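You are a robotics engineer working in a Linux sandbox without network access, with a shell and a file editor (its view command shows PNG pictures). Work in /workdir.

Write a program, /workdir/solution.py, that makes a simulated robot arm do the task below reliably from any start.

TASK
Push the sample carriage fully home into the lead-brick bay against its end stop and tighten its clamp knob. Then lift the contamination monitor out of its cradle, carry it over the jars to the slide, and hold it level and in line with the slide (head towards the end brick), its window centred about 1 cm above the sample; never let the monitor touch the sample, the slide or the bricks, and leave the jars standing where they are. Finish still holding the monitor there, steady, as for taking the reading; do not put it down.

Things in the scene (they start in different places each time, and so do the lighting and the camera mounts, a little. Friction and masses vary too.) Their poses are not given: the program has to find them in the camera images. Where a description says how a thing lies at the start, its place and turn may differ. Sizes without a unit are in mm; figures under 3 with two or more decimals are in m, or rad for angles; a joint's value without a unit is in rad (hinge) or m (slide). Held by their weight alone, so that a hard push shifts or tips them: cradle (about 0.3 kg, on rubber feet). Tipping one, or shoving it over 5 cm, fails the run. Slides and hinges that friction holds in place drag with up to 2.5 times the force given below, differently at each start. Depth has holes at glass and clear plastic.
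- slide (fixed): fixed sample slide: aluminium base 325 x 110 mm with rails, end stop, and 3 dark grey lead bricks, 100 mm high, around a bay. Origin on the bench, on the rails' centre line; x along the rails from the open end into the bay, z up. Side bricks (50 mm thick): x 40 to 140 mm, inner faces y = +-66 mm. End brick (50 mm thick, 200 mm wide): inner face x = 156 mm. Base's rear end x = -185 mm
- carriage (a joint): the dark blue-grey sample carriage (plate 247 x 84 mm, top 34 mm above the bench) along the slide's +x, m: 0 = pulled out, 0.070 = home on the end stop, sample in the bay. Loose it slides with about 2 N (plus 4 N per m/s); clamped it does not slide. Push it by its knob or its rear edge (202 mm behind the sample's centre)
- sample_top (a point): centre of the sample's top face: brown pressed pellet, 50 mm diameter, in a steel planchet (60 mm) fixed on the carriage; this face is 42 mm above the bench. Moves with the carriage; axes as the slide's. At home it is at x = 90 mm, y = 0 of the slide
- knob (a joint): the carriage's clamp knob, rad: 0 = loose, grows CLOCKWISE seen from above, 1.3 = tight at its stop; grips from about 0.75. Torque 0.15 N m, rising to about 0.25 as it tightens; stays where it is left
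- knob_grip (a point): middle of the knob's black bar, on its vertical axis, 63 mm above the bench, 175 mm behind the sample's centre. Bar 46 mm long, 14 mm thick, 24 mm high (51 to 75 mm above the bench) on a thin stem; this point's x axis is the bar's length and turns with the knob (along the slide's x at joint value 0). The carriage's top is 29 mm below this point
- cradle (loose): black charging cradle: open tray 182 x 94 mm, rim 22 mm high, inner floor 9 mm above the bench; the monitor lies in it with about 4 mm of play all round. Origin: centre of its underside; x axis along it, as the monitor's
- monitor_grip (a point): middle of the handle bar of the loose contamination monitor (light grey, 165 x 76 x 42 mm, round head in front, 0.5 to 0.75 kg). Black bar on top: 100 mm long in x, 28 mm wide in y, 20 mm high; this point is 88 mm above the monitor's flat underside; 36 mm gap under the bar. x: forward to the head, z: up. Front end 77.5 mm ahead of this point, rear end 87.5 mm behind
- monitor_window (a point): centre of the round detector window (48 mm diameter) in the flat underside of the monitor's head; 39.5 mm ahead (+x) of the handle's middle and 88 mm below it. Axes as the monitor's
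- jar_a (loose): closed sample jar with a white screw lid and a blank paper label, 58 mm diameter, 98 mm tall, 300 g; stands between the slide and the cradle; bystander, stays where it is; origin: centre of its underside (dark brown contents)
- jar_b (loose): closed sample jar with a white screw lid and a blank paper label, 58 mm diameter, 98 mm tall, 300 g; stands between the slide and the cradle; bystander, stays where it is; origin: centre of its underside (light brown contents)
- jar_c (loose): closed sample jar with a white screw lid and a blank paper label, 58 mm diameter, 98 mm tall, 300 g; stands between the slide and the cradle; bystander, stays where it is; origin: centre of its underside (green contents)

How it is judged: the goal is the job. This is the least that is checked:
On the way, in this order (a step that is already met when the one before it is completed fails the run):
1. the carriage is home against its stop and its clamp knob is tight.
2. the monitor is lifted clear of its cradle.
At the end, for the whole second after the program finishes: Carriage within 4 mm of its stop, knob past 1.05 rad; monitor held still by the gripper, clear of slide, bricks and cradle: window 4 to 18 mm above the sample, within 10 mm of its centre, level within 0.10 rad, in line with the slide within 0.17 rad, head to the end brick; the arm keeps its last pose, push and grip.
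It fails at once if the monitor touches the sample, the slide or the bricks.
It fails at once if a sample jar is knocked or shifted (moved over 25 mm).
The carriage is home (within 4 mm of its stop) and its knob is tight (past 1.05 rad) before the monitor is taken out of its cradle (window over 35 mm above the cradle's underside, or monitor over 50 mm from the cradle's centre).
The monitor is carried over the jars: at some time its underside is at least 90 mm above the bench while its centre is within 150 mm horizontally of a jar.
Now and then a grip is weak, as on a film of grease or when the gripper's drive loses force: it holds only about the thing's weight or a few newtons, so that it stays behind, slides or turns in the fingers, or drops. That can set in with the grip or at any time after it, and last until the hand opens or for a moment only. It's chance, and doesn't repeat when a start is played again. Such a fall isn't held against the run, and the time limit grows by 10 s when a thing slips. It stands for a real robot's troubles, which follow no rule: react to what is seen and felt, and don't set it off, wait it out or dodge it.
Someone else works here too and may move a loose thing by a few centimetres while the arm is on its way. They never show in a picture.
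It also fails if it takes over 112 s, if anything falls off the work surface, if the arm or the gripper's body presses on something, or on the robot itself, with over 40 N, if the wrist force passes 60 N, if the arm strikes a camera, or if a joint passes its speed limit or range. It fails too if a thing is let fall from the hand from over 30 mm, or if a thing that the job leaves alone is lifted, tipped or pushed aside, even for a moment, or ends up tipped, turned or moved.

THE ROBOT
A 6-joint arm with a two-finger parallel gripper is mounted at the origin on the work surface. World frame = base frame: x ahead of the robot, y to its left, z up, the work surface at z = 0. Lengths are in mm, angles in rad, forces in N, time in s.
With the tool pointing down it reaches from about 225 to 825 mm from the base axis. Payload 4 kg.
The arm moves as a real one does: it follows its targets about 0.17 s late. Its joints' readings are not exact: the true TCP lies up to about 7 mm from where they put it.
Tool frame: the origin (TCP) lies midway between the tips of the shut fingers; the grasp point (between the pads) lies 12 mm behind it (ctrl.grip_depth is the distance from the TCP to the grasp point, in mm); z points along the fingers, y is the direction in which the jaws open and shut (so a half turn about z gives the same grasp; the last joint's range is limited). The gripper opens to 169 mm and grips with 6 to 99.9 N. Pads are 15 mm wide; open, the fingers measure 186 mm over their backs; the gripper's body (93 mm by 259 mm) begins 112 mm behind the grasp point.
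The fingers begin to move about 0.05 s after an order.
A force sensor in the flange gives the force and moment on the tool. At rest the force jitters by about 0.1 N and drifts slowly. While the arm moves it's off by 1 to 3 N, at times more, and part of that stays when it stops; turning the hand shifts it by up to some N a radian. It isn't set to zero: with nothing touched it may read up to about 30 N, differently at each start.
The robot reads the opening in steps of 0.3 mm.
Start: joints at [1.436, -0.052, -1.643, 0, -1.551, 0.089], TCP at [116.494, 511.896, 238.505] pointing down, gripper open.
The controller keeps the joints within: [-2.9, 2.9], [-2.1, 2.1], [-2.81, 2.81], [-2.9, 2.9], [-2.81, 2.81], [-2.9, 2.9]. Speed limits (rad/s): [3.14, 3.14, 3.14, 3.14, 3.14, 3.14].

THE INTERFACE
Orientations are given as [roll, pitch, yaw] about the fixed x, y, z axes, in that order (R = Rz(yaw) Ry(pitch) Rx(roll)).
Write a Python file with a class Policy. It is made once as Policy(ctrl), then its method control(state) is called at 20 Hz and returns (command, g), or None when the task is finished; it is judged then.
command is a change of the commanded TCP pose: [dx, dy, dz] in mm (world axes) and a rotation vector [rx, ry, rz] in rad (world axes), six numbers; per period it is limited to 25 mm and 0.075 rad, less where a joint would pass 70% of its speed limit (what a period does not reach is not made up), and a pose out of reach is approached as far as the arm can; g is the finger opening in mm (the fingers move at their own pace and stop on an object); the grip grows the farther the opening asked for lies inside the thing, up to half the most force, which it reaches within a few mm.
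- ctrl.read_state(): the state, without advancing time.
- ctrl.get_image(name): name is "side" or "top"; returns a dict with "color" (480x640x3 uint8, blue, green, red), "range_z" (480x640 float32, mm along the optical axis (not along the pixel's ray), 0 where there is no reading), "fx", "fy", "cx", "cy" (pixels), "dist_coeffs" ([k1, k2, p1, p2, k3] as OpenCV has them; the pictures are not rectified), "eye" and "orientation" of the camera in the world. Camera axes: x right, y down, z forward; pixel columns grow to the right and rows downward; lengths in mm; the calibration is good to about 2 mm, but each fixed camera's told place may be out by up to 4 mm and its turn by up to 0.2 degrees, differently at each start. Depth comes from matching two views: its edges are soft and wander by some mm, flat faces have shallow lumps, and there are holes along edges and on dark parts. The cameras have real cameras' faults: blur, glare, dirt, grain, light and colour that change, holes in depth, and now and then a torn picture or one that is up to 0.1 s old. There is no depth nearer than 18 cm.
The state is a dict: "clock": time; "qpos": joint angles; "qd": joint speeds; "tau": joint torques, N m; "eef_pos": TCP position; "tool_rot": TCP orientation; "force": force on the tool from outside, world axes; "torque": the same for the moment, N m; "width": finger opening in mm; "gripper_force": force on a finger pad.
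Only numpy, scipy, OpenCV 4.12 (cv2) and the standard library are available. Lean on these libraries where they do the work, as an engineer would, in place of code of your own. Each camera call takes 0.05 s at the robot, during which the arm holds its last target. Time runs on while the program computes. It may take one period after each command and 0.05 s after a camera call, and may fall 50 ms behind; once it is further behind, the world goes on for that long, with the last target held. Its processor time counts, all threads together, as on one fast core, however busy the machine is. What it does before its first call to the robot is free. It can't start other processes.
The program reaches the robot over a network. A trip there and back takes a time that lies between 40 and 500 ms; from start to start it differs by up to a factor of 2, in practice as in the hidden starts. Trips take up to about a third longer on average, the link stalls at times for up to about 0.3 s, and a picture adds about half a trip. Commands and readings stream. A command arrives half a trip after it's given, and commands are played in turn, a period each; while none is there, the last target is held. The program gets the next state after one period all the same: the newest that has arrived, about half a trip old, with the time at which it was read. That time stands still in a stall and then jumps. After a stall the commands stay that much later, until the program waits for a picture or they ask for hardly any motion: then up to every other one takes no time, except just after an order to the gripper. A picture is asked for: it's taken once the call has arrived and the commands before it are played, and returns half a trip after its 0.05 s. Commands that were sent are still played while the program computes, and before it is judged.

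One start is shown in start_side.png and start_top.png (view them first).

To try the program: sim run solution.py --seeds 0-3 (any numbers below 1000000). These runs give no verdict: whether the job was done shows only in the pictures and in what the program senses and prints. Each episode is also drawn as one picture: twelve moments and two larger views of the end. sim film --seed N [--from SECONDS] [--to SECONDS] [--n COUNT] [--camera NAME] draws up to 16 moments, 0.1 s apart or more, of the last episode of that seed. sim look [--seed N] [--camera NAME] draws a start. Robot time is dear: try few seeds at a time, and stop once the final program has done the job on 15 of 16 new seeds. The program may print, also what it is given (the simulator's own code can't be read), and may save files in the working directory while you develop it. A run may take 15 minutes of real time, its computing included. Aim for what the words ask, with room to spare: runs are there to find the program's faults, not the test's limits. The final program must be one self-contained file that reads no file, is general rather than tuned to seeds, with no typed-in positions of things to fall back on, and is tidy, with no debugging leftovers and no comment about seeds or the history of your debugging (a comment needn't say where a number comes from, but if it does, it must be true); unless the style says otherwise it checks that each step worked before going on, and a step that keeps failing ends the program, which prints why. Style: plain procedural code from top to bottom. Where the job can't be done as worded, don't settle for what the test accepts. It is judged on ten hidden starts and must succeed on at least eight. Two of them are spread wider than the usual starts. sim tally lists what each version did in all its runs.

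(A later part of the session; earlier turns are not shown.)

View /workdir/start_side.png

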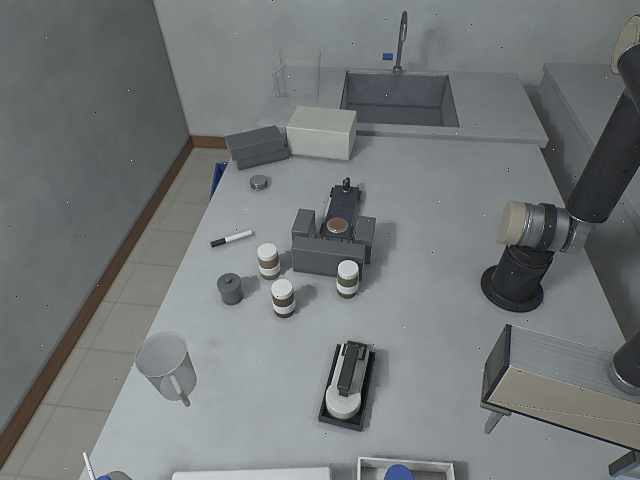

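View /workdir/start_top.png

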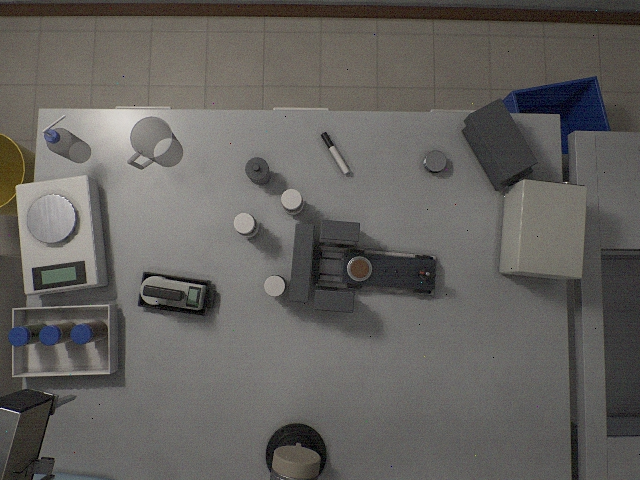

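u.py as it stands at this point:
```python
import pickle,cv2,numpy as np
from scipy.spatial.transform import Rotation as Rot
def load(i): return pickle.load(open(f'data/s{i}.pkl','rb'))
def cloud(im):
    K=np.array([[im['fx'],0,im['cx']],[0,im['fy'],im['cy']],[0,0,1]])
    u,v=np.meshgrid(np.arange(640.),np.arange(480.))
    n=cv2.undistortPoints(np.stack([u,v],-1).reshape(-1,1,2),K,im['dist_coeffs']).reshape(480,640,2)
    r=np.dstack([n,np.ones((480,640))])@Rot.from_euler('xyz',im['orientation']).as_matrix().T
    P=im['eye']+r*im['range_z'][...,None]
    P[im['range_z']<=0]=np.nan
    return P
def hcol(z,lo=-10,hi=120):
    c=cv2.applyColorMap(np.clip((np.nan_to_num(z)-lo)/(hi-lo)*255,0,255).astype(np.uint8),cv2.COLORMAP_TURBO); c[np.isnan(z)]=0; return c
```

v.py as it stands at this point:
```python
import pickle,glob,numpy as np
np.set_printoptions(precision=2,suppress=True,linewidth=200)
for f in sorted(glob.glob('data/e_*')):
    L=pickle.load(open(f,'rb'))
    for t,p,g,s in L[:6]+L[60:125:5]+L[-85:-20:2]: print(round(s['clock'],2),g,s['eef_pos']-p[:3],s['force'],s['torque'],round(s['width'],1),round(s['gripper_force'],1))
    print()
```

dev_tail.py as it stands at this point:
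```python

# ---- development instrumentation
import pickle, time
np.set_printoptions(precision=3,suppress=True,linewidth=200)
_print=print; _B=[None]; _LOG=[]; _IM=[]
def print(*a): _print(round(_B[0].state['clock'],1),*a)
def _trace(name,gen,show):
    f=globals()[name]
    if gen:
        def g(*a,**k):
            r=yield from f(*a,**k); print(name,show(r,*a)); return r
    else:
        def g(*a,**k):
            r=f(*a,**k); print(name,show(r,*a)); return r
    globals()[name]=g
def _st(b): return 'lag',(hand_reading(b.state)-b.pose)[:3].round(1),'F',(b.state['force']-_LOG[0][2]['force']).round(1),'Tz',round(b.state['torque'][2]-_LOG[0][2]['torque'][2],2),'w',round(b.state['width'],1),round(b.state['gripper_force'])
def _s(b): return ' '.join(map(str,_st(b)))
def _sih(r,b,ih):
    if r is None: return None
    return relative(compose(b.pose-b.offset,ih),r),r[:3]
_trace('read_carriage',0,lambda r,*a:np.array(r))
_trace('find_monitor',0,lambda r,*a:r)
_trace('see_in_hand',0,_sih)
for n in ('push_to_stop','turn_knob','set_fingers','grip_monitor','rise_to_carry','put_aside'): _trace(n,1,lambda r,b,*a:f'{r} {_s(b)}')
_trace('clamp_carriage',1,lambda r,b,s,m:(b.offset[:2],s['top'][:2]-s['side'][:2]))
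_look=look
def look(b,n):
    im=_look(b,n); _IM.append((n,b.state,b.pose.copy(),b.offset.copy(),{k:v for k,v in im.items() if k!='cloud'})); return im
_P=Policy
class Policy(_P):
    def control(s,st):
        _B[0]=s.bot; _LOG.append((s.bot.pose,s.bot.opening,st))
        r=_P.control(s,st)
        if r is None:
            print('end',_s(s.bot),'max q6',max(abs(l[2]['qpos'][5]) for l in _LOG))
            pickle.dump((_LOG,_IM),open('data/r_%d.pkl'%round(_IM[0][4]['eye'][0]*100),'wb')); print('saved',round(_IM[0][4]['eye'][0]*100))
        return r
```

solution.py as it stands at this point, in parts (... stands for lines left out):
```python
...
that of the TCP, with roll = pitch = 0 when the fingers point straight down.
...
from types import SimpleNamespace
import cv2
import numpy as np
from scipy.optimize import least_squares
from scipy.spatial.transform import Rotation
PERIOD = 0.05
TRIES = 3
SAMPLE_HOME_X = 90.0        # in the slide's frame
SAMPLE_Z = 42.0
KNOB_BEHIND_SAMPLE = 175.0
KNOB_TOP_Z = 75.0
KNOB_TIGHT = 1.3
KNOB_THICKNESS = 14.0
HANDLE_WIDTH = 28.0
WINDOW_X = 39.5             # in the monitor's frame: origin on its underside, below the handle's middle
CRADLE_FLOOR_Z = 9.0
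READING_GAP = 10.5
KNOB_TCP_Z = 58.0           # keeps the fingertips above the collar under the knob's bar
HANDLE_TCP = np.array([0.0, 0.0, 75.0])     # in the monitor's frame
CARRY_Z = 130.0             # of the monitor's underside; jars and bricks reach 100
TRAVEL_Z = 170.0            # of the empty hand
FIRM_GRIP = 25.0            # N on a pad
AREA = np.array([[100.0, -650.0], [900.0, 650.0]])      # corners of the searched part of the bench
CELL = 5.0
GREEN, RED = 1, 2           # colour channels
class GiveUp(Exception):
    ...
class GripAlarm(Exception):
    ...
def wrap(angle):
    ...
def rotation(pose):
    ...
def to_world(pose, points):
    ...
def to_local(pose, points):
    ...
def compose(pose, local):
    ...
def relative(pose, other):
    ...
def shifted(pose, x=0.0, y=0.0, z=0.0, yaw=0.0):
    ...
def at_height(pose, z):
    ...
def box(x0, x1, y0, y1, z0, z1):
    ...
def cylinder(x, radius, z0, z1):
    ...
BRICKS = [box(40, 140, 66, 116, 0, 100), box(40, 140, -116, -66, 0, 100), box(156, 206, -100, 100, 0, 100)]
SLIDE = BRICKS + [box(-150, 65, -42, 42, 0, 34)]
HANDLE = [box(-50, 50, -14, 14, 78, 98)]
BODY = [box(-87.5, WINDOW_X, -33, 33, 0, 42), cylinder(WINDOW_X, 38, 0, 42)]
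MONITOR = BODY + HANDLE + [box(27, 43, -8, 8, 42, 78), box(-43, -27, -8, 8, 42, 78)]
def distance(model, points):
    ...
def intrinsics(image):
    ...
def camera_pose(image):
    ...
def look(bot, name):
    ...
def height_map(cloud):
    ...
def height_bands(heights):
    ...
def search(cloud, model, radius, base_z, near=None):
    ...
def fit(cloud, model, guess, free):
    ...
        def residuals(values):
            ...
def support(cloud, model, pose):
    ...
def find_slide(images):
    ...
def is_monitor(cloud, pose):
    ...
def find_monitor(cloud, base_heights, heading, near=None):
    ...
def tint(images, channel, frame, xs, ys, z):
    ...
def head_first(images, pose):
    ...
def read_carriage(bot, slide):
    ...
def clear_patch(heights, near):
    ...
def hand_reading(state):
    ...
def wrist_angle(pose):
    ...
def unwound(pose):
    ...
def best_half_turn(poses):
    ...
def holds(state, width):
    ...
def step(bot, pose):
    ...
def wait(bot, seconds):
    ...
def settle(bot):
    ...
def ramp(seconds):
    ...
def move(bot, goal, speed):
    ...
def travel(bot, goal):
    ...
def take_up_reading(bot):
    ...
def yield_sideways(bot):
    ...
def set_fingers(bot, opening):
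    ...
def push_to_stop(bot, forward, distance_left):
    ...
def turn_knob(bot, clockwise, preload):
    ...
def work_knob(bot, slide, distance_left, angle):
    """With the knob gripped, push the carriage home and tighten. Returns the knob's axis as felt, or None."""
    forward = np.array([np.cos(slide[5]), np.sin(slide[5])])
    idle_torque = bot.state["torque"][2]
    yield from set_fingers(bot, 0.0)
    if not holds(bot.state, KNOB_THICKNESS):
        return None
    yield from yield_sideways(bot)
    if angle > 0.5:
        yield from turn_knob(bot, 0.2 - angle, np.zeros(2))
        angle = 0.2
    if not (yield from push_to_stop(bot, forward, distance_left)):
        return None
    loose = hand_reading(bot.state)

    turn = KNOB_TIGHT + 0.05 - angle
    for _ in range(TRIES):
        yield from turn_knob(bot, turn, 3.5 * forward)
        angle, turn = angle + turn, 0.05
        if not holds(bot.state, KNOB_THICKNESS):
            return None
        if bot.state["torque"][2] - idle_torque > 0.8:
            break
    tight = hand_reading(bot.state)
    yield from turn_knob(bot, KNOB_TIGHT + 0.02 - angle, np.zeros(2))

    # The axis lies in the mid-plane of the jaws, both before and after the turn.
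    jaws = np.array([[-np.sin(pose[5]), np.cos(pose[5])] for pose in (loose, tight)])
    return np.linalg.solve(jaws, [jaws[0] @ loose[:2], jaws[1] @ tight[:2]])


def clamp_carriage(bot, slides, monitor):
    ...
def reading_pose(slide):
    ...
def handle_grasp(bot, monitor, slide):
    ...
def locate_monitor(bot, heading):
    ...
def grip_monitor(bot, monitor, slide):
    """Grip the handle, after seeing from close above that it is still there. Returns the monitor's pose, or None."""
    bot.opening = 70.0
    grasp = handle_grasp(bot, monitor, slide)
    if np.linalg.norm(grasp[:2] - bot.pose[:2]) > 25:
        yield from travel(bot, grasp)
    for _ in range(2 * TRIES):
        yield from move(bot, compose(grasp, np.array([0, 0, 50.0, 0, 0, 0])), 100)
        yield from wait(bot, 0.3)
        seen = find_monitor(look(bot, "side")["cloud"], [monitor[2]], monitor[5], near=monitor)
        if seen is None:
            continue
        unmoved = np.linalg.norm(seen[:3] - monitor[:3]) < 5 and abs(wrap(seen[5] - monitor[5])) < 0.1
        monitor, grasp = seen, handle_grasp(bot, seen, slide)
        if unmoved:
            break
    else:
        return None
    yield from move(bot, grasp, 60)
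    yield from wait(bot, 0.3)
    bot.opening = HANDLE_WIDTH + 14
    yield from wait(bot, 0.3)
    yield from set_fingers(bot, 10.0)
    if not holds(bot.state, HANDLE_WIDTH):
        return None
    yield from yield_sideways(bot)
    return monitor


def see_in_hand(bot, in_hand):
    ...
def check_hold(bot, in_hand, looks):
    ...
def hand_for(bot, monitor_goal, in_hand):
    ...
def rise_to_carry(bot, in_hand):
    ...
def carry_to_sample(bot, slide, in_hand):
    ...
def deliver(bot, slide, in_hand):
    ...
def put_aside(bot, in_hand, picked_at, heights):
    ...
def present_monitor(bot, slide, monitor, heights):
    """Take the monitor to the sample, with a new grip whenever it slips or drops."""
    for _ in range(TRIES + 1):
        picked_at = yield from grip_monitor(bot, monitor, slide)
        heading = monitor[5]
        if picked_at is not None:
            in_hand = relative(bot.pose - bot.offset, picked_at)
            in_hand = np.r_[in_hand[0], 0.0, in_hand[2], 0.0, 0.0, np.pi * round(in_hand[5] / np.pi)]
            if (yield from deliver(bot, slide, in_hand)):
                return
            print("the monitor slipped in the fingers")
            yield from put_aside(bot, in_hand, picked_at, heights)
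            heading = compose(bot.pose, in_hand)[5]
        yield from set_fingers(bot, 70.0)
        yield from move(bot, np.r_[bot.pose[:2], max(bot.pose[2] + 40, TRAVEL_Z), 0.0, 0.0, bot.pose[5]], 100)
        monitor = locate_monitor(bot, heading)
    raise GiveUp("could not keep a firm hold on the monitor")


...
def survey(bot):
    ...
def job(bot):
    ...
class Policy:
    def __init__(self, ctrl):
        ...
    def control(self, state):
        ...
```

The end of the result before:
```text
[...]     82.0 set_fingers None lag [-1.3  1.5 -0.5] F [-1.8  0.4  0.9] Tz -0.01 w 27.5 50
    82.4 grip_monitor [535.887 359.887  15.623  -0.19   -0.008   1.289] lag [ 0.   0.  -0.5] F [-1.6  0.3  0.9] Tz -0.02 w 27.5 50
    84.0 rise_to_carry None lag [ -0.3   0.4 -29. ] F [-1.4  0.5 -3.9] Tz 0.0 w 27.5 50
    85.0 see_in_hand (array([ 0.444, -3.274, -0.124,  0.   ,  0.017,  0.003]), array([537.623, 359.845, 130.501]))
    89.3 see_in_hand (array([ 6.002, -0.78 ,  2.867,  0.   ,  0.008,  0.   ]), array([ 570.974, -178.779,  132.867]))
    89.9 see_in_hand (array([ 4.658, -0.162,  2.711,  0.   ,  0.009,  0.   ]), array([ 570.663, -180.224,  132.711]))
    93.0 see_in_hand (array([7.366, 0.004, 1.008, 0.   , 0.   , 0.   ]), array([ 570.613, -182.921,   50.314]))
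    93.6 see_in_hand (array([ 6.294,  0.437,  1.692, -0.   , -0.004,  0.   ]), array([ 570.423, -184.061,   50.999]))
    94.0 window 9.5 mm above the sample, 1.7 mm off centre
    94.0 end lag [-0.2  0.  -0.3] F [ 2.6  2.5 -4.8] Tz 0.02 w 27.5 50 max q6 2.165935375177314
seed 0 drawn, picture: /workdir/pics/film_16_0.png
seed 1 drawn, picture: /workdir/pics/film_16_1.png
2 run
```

```bash
cd /workdir; python3 - <<'E'
s=open('dev_tail.py').read()
s=s.replace("_IM.append((n,b.state,b.pose.copy(),b.offset.copy(),{k:v for k,v in im.items() if k!='cloud'}))","_IM.append((n,b.state,b.pose.copy(),b.offset.copy(),{k:(v.astype(np.float32) if k=='range_z' else v) for k,v in im.items() if k!='cloud'}))")
s=s.replace("pickle.dump((_LOG,_IM),open('data/r_%d.pkl'%round(_IM[0][4]['eye'][0]*100),'wb')); print('saved',round(_IM[0][4]['eye'][0]*100))",
"""tag=round(_IM[0][4]['eye'][0]*100); pickle.dump(_LOG,open('data/r_%d.pkl'%tag,'wb')); print('saved',tag,len(_IM))
            for i,m in enumerate(_IM):
                if i>=8 or i==5: pickle.dump(m,open('data/i_%d_%02d.pkl'%(tag,i),'wb'))""")
open('dev_tail.py','w').write(s)
s=open('solution.py').read()
s=s.replace('''    yield from yield_sideways(bot)
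    return monitor''','''    yield from yield_sideways(bot)
    bot.offset[:2] += bot.pose[:2] - grasp[:2]
    return monitor''')
s=s.replace('''            in_hand = relative(bot.pose - bot.offset, picked_at)
            in_hand = np.r_[in_hand[0], 0.0, in_hand[2], 0.0, 0.0, np.pi * round(in_hand[5] / np.pi)]
''','''            in_hand = relative(bot.pose - bot.offset, picked_at)
''')
open('solution.py','w').write(s)
E
cat solution.py dev_tail.py | sed 's/            print("the monitor slipped in the fingers")/            raise GiveUp("dev")/' > dev.py; rm data/r_*; sim run dev.py --seeds 0-1 | grep -A30 clamp_c; ls data
```

```text
    25.1 clamp_carriage (array([8.143, 0.178]), array([7.264, 0.891]))
    26.3 find_monitor [ 446.899 -167.852    9.539    0.       0.       2.108]
    28.9 set_fingers None lag [-1.9 -0.8  0.1] F [  0.1 -19.    5.4] Tz 0.17 w 27.7 50
    29.3 grip_monitor [ 446.899 -167.852    9.539    0.       0.       2.108] lag [-0.   0.   0.1] F [  0.3 -18.4   5.8] Tz 0.17 w 27.7 50
    31.0 rise_to_carry None lag [  0.1  -0.  -29.4] F [  2.9 -16.8  -6.2] Tz -0.01 w 27.7 50
    31.9 see_in_hand None
    32.5 see_in_hand None
    33.5 see_in_hand None
    34.1 see_in_hand None
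    34.1 stopped: dev
    34.1 end lag [-0. -0. -0.] F [  3.1 -17.   -5.7] Tz -0.01 w 27.7 50 max q6 0.9617692889693435
    34.1 saved 44427 15
seed 1: ran (42.07 s, 2.22 s of it while the program computed)
  peaks (forces smoothed over 0.04 s; joint_speed as a share of its limit): {'wrist_N': 22.69, 'joint_speed': 0.36}
  printed:
    3.4 find_monitor [523.674 361.333   8.853   0.      0.      1.268]
    5.8 read_carriage [43.    0.14]
    5.8 carriage 43 mm from home, knob at 0.14 rad
    14.8 set_fingers None lag [ 5.6  1.9 -0.1] F [ 9.4  1.6 -0.2] Tz 0.11 w 14.2 48
    18.5 push_to_stop True lag [ 1.4 -6.  -0.2] F [10.7 -6.  -0.6] Tz 0.19 w 14.2 48
    22.0 turn_knob None lag [ 2.4 -5.1  0.3] F [ 4.3 -8.  -1.8] Tz 0.55 w 14.2 50
    23.2 turn_knob None lag [ 1.3 -4.1  0.3] F [ 1.6 -5.9  0.1] Tz 0.91 w 14.4 52
    24.4 turn_knob None lag [ 0.3 -1.1  0.3] F [-1.5 -2.8  3.2] Tz -0.1 w 14.2 48
    25.5 set_fingers None lag [-2.1  0.7 -0.9] F [-4.9 -0.5 -0.1] Tz -0.07 w 54.0 0
    30.5 read_carriage [-3.   1.3]
    30.5 carriage home, knob tight
    30.5 clamp_carriage (array([ 6.637, -1.493]), array([1.611, 3.934]))
    31.8 find_monitor [523.634 361.167   9.249   0.      0.      1.261]
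    34.4 set_fingers None lag [-2.3  0.3 -0. ] F [-3.2  2.1  6. ] Tz -0.05 w 27.5 50
    34.8 grip_monitor [523.634 361.167   9.249   0.      0.      1.261] lag [-0. -0. -0.] F [-2.4  2.3  5.9] Tz -0.06 w 27.5 50
    36.5 rise_to_carry None lag [  0.    0.  -27.2] F [-0.5 -0.5 -5.4] Tz -0.01 w 27.5 50
    37.5 see_in_hand None
    38.3 see_in_hand None
    39.5 see_in_hand None
    40.4 see_in_hand None
    40.4 stopped: dev
    40.4 end lag [-0. -0.  0.] F [ 0.  -0.5 -5.7] Tz -0.02 w 27.5 50 max q6 2.1155391121051
    40.4 saved 42923 15
seed 0 drawn, picture: /workdir/pics/film_18_0.png
seed 1 drawn, picture: /workdir/pics/film_18_1.png
2 run
acc.pkl
e_1799219419089768402.pkl
e_1799219420125408123.pkl
i_42923_05.pkl
i_42923_08.pkl
i_42923_09.pkl
i_42923_10.pkl
i_42923_11.pkl
i_42923_12.pkl
i_42923_13.pkl
i_42923_14.pkl
i_44427_05.pkl
i_44427_08.pkl
i_44427_09.pkl
i_44427_10.pkl
i_44427_11.pkl
i_44427_12.pkl
i_44427_13.pkl
i_44427_14.pkl
r_42923.pkl
r_44427.pkl
s0.pkl
s1.pkl
s10.pkl
s11.pkl
s2.pkl
s3.pkl
s4.pkl
s5.pkl
s6.pkl
s7.pkl
s8.pkl
s9.pkl
```

```bash
cd /workdir; cat > v.py <<'E'
import pickle,sys; from u import cloud,hcol; from solution import *
np.set_printoptions(precision=3,suppress=True,linewidth=200)
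def replay(f):
    n,st,pose,off,im=pickle.load(open(f,'rb'))
    c=SimpleNamespace(read_state=lambda:st,get_image=lambda n:dict(im))
    b=Policy(c).bot; b.pose=pose;b.offset=off
    return b,look(b,n)
if __name__=='__main__':
  out=[]
  for f in sys.argv[1:]:
    b,im=replay(f); print(b.pose,b.offset)
    hp=b.pose-b.offset
    C=to_local(camera_pose(im),hp[None,:3])[0]; u,v=int(C[0]/C[2]*im['fx']+320),int(C[1]/C[2]*im['fy']+240)
    sl=np.s_[v-60:v+70,u-70:u+70]; P=cloud(im)
    L=to_local(hp,P[np.isfinite(P[...,2])]); L=L[(abs(L[:,0])<150)&(abs(L[:,1])<50)]
    side=np.zeros((520,560,3),np.uint8)
    for p in L: cv2.circle(side,(int(280+2*p[0]),int(280-2*p[2])),0,(255,255,255) if abs(p[1])<14 else (0,160,255))
    out.append(np.vstack([cv2.resize(im['color'][sl],None,fx=4,fy=4),cv2.resize(hcol(P[...,2][sl]-hp[2],-90,60),None,fx=4,fy=4,interpolation=0),side]))
    e=compose(hp,np.r_[0,0,-75,0,0,0 if np.sin(hp[5])>0 else np.pi]); c=im['cloud']; p=fit(c,MONITOR,e,[0,1,2,4]); local=to_local(p,c)
    over = local[(np.abs(local[:, 0] + 5) < 78) & (np.abs(local[:, 1]) < 28) & (local[:, 2] < 110)]
    print(relative(e,p),support(c,HANDLE,p),support(c,BODY,p),np.mean(abs(distance(MONITOR,over))<5))
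  cv2.imwrite('pics/a.png',np.hstack(out))
E
python3 v.py data/i_44427_11.pkl data/i_42923_11.pkl data/i_42923_10.pkl
```

View /workdir/pics/a.png

```text
[ 453.187 -168.467  205.       0.       0.      -1.033] [ 6.288 -0.615  0.     0.     0.     0.   ]
[-2.236 -2.829 -0.203 -0.     0.02  -0.   ] 105 686 0.49712643678160917
[528.012 360.014 205.      0.      0.      1.261] [ 4.378 -1.153  0.     0.     0.     0.   ]
[ 0.745 -1.538 -0.04  -0.     0.005 -0.   ] 287 1359 0.5489721886336155
[530.31  359.839 133.853   0.      0.      1.268] [ 6.637 -1.493  0.     0.     0.     0.   ]
[ 3.329  1.916  5.28  -0.     0.014 -0.   ] 4 390 0.3050367855121675
```

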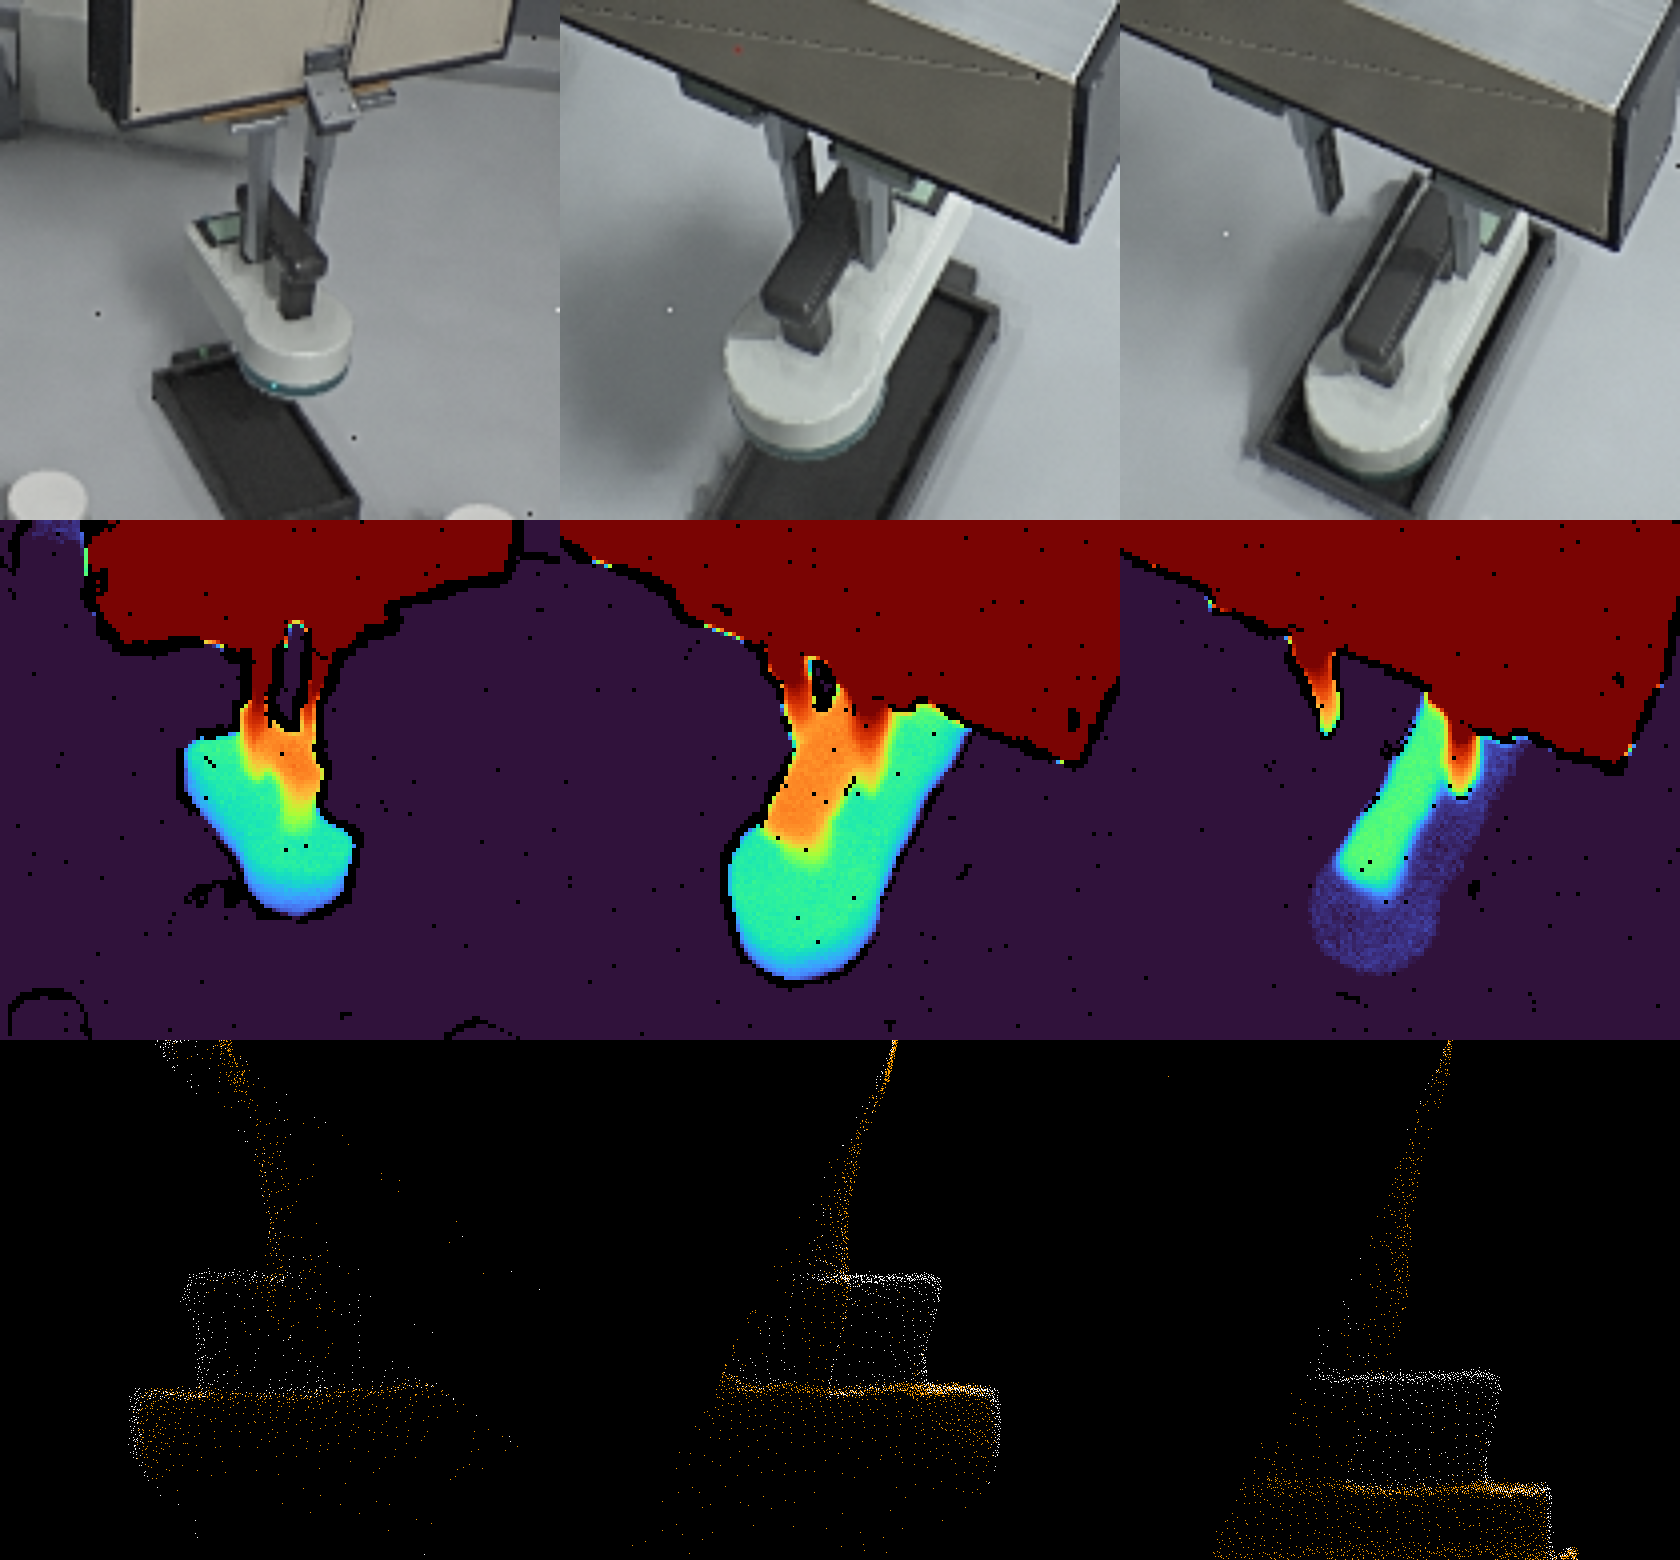

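```bash
cd /workdir; sed -i 's/(np.abs(local\[:, 1\]) < 28) \& (local\[:, 2\] < 110)\]/(np.abs(local[:, 1]) < 28) \& (np.abs(local[:, 2] - 60) < 50)]/' solution.py; grep -n "over = " solution.py; cat solution.py dev_tail.py > dev.py; rm data/[ri]_*; sim run dev.py --seeds 2-5
```

```text
233:    over = local[(np.abs(local[:, 0] + 5) < 78) & (np.abs(local[:, 1]) < 28) & (np.abs(local[:, 2] - 60) < 50)]
seed 2: ran (44.6 s, 1.62 s of it while the program computed)
  peaks (forces smoothed over 0.04 s; joint_speed as a share of its limit): {'wrist_N': 18.02, 'joint_speed': 0.39}
  printed:
    3.4 find_monitor [ 549.518 -323.786    8.941    0.       0.       0.712]
    5.7 read_carriage [51.  0.]
    5.7 carriage 51 mm from home, knob at 0.00 rad
    12.9 set_fingers None lag [-2.3  0.5 -0.2] F [-1.8 -0.5  6.9] Tz -0.16 w 14.2 48
    16.8 push_to_stop True lag [-1.6 -8.3 -0.2] F [ -3.  -14.2  11.4] Tz -0.09 w 14.2 48
    20.6 turn_knob None lag [-0.4 -3.6  0.2] F [-2.1 -8.  11. ] Tz 1.19 w 13.9 51
    21.8 turn_knob None lag [-0.1 -1.1  0.2] F [-3.  -3.5  7. ] Tz 0.43 w 13.9 50
    22.9 set_fingers None lag [ 0.2  0.7 -0.3] F [-2.5 -1.9 -0.1] Tz 0.0 w 54.0 0
    26.8 read_carriage [1.  1.3]
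    26.8 carriage home, knob tight
    26.8 clamp_carriage (array([-2.119, -1.952]), array([ 0.572, -2.693]))
    28.1 find_monitor [ 549.432 -323.119    8.613   -0.       0.       0.696]
    30.8 set_fingers None lag [ 1.3 -1.6  0.4] F [ 1.6 -4.7  7.2] Tz -0.01 w 27.5 50
    31.2 grip_monitor [ 549.432 -323.119    8.613   -0.       0.       0.696] lag [-0.  -0.   0.4] F [ 1.4 -4.7  7.4] Tz 0.0 w 27.5 50
    32.9 rise_to_carry None lag [  0.3   0.1 -30. ] F [-1.2 -0.7 -6.6] Tz -0.01 w 27.5 50
    33.9 see_in_hand (array([ 1.276,  1.483,  0.994, -0.   ,  0.009, -0.   ]), array([ 549.46 , -321.163,  130.994]))
    38.3 see_in_hand (array([-5.313, -4.364,  1.458,  0.   ,  0.024,  0.   ]), array([498.352, 239.305, 131.458]))
    38.9 see_in_hand (array([-4.969, -3.489,  1.224,  0.   ,  0.015,  0.   ]), array([497.561, 239.815, 131.224]))
    41.9 see_in_hand (array([-5.835, -2.932,  1.85 ,  0.   ,  0.016,  0.   ]), array([494.007, 244.895,  53.198]))
    42.6 see_in_hand (array([-5.835, -3.799,  0.928,  0.   ,  0.018,  0.   ]), array([494.857, 244.724,  52.276]))
    42.9 window 10.6 mm above the sample, 0.9 mm off centre
    42.9 end lag [-0.  -0.1 -0.1] F [ 0.1 -0.3 -6. ] Tz 0.0 w 27.5 50 max q6 1.1760503298409413
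    42.9 saved 43891 16
seed 3: ran (42.27 s, 1.63 s of it while the program computed)
  peaks (forces smoothed over 0.04 s; joint_speed as a share of its limit): {'wrist_N': 15.73, 'joint_speed': 0.4}
  printed:
    2.1 find_monitor [393.213 348.12    9.831  -0.      0.      1.37 ]
    4.0 read_carriage [51.    0.13]
    4.0 carriage 51 mm from home, knob at 0.13 rad
    12.4 set_fingers None lag [ 4.8  0.3 -0.1] F [ 7.5 -0.8 -1.6] Tz -0.13 w 13.9 49
    16.4 push_to_stop True lag [ 0.6 -6.9 -0.1] F [  8.6 -12.4  -6.9] Tz -0.11 w 13.9 49
    19.9 turn_knob None lag [ 0.3 -3.6  0.3] F [ 5.6 -8.5 -0.1] Tz 1.25 w 13.9 51
    21.1 turn_knob None lag [ 0.1 -1.1  0.2] F [ 3.6 -5.7  3.2] Tz 0.71 w 13.9 50
    22.2 set_fingers None lag [-2.2  1.3 -0.9] F [ 0.5 -2.  -0.1] Tz 0.0 w 54.0 0
    26.5 read_carriage [-1.   1.3]
    26.5 carriage home, knob tight
    26.5 clamp_carriage (array([ 5.596, -0.558]), array([ 1.295, -1.785]))
    27.6 find_monitor [392.552 348.457   9.632   0.     -0.      1.347]
    30.2 set_fingers None lag [-1.7 -0.1 -0.1] F [ 0.1 -0.2  2.7] Tz -0.01 w 27.7 50
    30.6 grip_monitor [392.552 348.457   9.632   0.     -0.      1.347] lag [ 0.  -0.  -0.1] F [-0.1 -0.7  2.8] Tz -0.01 w 27.7 50
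    32.3 rise_to_carry None lag [ -0.2   0.3 -16.2] F [ 0.1  0.  -6.2] Tz -0.0 w 27.7 50
    33.1 see_in_hand (array([ 1.747, -1.435,  0.241,  0.   ,  0.004,  0.   ]), array([394.339, 349.842, 130.241]))
    36.8 see_in_hand (array([ 3.517, -0.513,  0.672,  0.   , -0.001,  0.   ]), array([ 435.752, -136.851,  130.672]))
    37.2 see_in_hand (array([ 4.182,  1.417,  0.445,  0.   , -0.008, -0.   ]), array([ 433.796, -136.265,  130.445]))
    40.0 see_in_hand (array([ 3.874, -0.163,  0.48 ,  0.   , -0.014,  0.   ]), array([ 435.996, -140.336,   52.571]))
    40.4 see_in_hand (array([ 3.147,  0.726,  0.771,  0.   , -0.006, -0.   ]), array([ 435.138, -141.099,   52.863]))
    40.8 window 10.8 mm above the sample, 0.4 mm off centre
    40.8 end lag [-0.1 -0.  -0.1] F [-0.8 -0.4 -5. ] Tz -0.01 w 27.7 50 max q6 2.0347212080338517
    40.8 saved 45217 16
seed 4: ran (41.25 s, 1.52 s of it while the program computed)
  peaks (forces smoothed over 0.04 s; joint_speed as a share of its limit): {'wrist_N': 15.24, 'joint_speed': 0.47}
  printed:
    2.8 find_monitor [ 647.075 -180.406    8.477    0.       0.       1.277]
    4.8 read_carriage [47.   0.3]
    4.8 carriage 47 mm from home, knob at 0.30 rad
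    12.2 set_fingers None lag [ 4.6 -2.9 -0. ] F [11.  -0.7 -5.2] Tz 0.08 w 13.9 50
    16.0 push_to_stop True lag [-2.  -8.1 -0.2] F [ -0.3 -10.9   7.1] Tz 0.15 w 13.9 50
    19.2 turn_knob None lag [-1.1 -2.1  0.3] F [0.  3.7 8.2] Tz 1.16 w 13.9 52
    20.3 turn_knob None lag [-0.3 -0.6  0.3] F [0.2 3.7 7.3] Tz 0.51 w 13.9 50
    21.6 set_fingers None lag [-0.5  1.2 -0.4] F [0.1 6.2 0.3] Tz -0.01 w 54.0 0
    25.2 read_carriage [1.   1.24]
    25.2 carriage home, knob tight
    25.2 clamp_carriage (array([ 5.654, -0.189]), array([-1.97 , -2.282]))
    26.4 find_monitor [ 646.927 -181.585    8.606    0.       0.       1.313]
    29.1 set_fingers None lag [-1.5  0.4 -0.1] F [-1.4  0.1  4.3] Tz 0.0 w 27.5 50
    29.4 grip_monitor [ 646.927 -181.585    8.606    0.       0.       1.313] lag [-0.  -0.  -0.1] F [-1.4  0.4  4.3] Tz -0.0 w 27.5 50
    31.2 rise_to_carry None lag [  0.1   0.3 -21.6] F [ 1.3  0.7 -4.9] Tz 0.01 w 27.7 50
    32.1 see_in_hand (array([ 1.656,  1.165, -4.604,  0.   ,  0.01 ,  0.   ]), array([ 646.222, -179.687,  125.396]))
    35.3 see_in_hand (array([-4.88 , -0.22 , -1.863, -0.   ,  0.011, -0.   ]), array([622.358, 211.518, 128.137]))
    35.9 see_in_hand (array([-4.816, -0.113, -1.814,  0.   ,  0.02 ,  0.   ]), array([622.267, 211.603, 128.186]))
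    38.7 see_in_hand (array([-3.97 ,  0.27 , -0.917,  0.   ,  0.022,  0.   ]), array([622.941, 217.289,  53.634]))
    39.3 see_in_hand (array([-4.549,  0.366, -1.145, -0.   ,  0.025, -0.   ]), array([622.723, 216.743,  53.406]))
    39.6 window 11.0 mm above the sample, 0.8 mm off centre
    39.6 end lag [-0.1  0.1 -0.2] F [ 0.7  0.5 -5.4] Tz -0.0 w 27.7 50 max q6 1.5170893200063713
    39.6 saved 42988 16
seed 5: ran (47.74 s, 1.75 s of it while the program computed)
  peaks (forces smoothed over 0.04 s; joint_speed as a share of its limit): {'wrist_N': 17.44, 'joint_speed': 0.36}
  printed:
    3.0 find_monitor [550.122 296.997   9.208  -0.      0.      0.884]
    5.2 read_carriage [39.    0.29]
    5.2 carriage 39 mm from home, knob at 0.29 rad
    14.2 set_fingers None lag [ 6.6 -0.2 -0.2] F [12.9 -2.2 -0.7] Tz 0.15 w 14.2 48
    17.8 push_to_stop True lag [-0.9 -8.6 -0.3] F [  8.  -11.5  -1.9] Tz 0.21 w 14.2 48
    21.0 turn_knob None lag [-0.1 -4.   0.2] F [ 9.3 -8.3  1.4] Tz 0.28 w 14.2 50
    22.2 turn_knob None lag [-0.3 -3.7  0.2] F [ 9.1 -7.1  0.9] Tz 0.65 w 14.4 52
    23.4 turn_knob None lag [-0.4 -3.5  0.2] F [ 8.2 -7.4  1.4] Tz 1.27 w 14.7 58
    24.6 turn_knob None lag [-0.1 -1.   0.1] F [ 7.8 -4.6  3. ] Tz -0.34 w 14.2 48
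    25.7 set_fingers None lag [-2.2  1.2 -1.1] F [ 4.2 -1.3  0.1] Tz -0.26 w 54.0 0
    30.6 read_carriage [-1.   1.3]
    30.6 carriage home, knob tight
    30.6 clamp_carriage (array([ 5.492, -3.552]), array([-0.721, -1.965]))
    31.8 find_monitor [550.483 297.112   9.124  -0.     -0.      0.884]
    34.5 set_fingers None lag [-2.4  1.2 -0.1] F [-1.6  4.8  5.2] Tz -0.03 w 27.5 50
    34.9 grip_monitor [550.483 297.112   9.124  -0.     -0.      0.884] lag [-0.  -0.  -0.1] F [-1.8  5.   5.3] Tz -0.04 w 27.5 50
    36.6 rise_to_carry None lag [ -0.1   0.  -22.9] F [ 1.4  0.3 -6.6] Tz 0.01 w 27.5 50
    37.5 see_in_hand (array([-1.062, -1.637,  1.558, -0.   ,  0.007, -0.   ]), array([551.076, 295.254, 131.558]))
    41.7 see_in_hand (array([ 4.778,  0.264,  0.769,  0.   , -0.005, -0.   ]), array([ 572.756, -255.862,  130.769]))
    42.3 see_in_hand (array([ 4.369,  0.302,  0.871,  0.   , -0.014,  0.   ]), array([ 572.673, -256.263,  130.871]))
    45.2 see_in_hand (array([ 5.976,  2.281,  0.878, -0.   ,  0.004, -0.   ]), array([ 570.655, -259.02 ,   51.532]))
    45.8 see_in_hand (array([ 6.74 ,  0.845,  0.287, -0.   , -0.003, -0.   ]), array([ 572.167, -258.421,   50.941]))
    46.1 window 9.9 mm above the sample, 2.2 mm off centre
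    46.1 end lag [-0.2 -0.  -0.2] F [-0.4 -0.4 -6.3] Tz 0.01 w 27.5 50 max q6 1.820206342495527
    46.1 saved 43815 16
seed 2 drawn, picture: /workdir/pics/film_22_2.png
seed 3 drawn, picture: /workdir/pics/film_22_3.png
seed 4 drawn, picture: /workdir/pics/film_22_4.png
seed 5 drawn, picture: /workdir/pics/film_22_5.png
4 run
```

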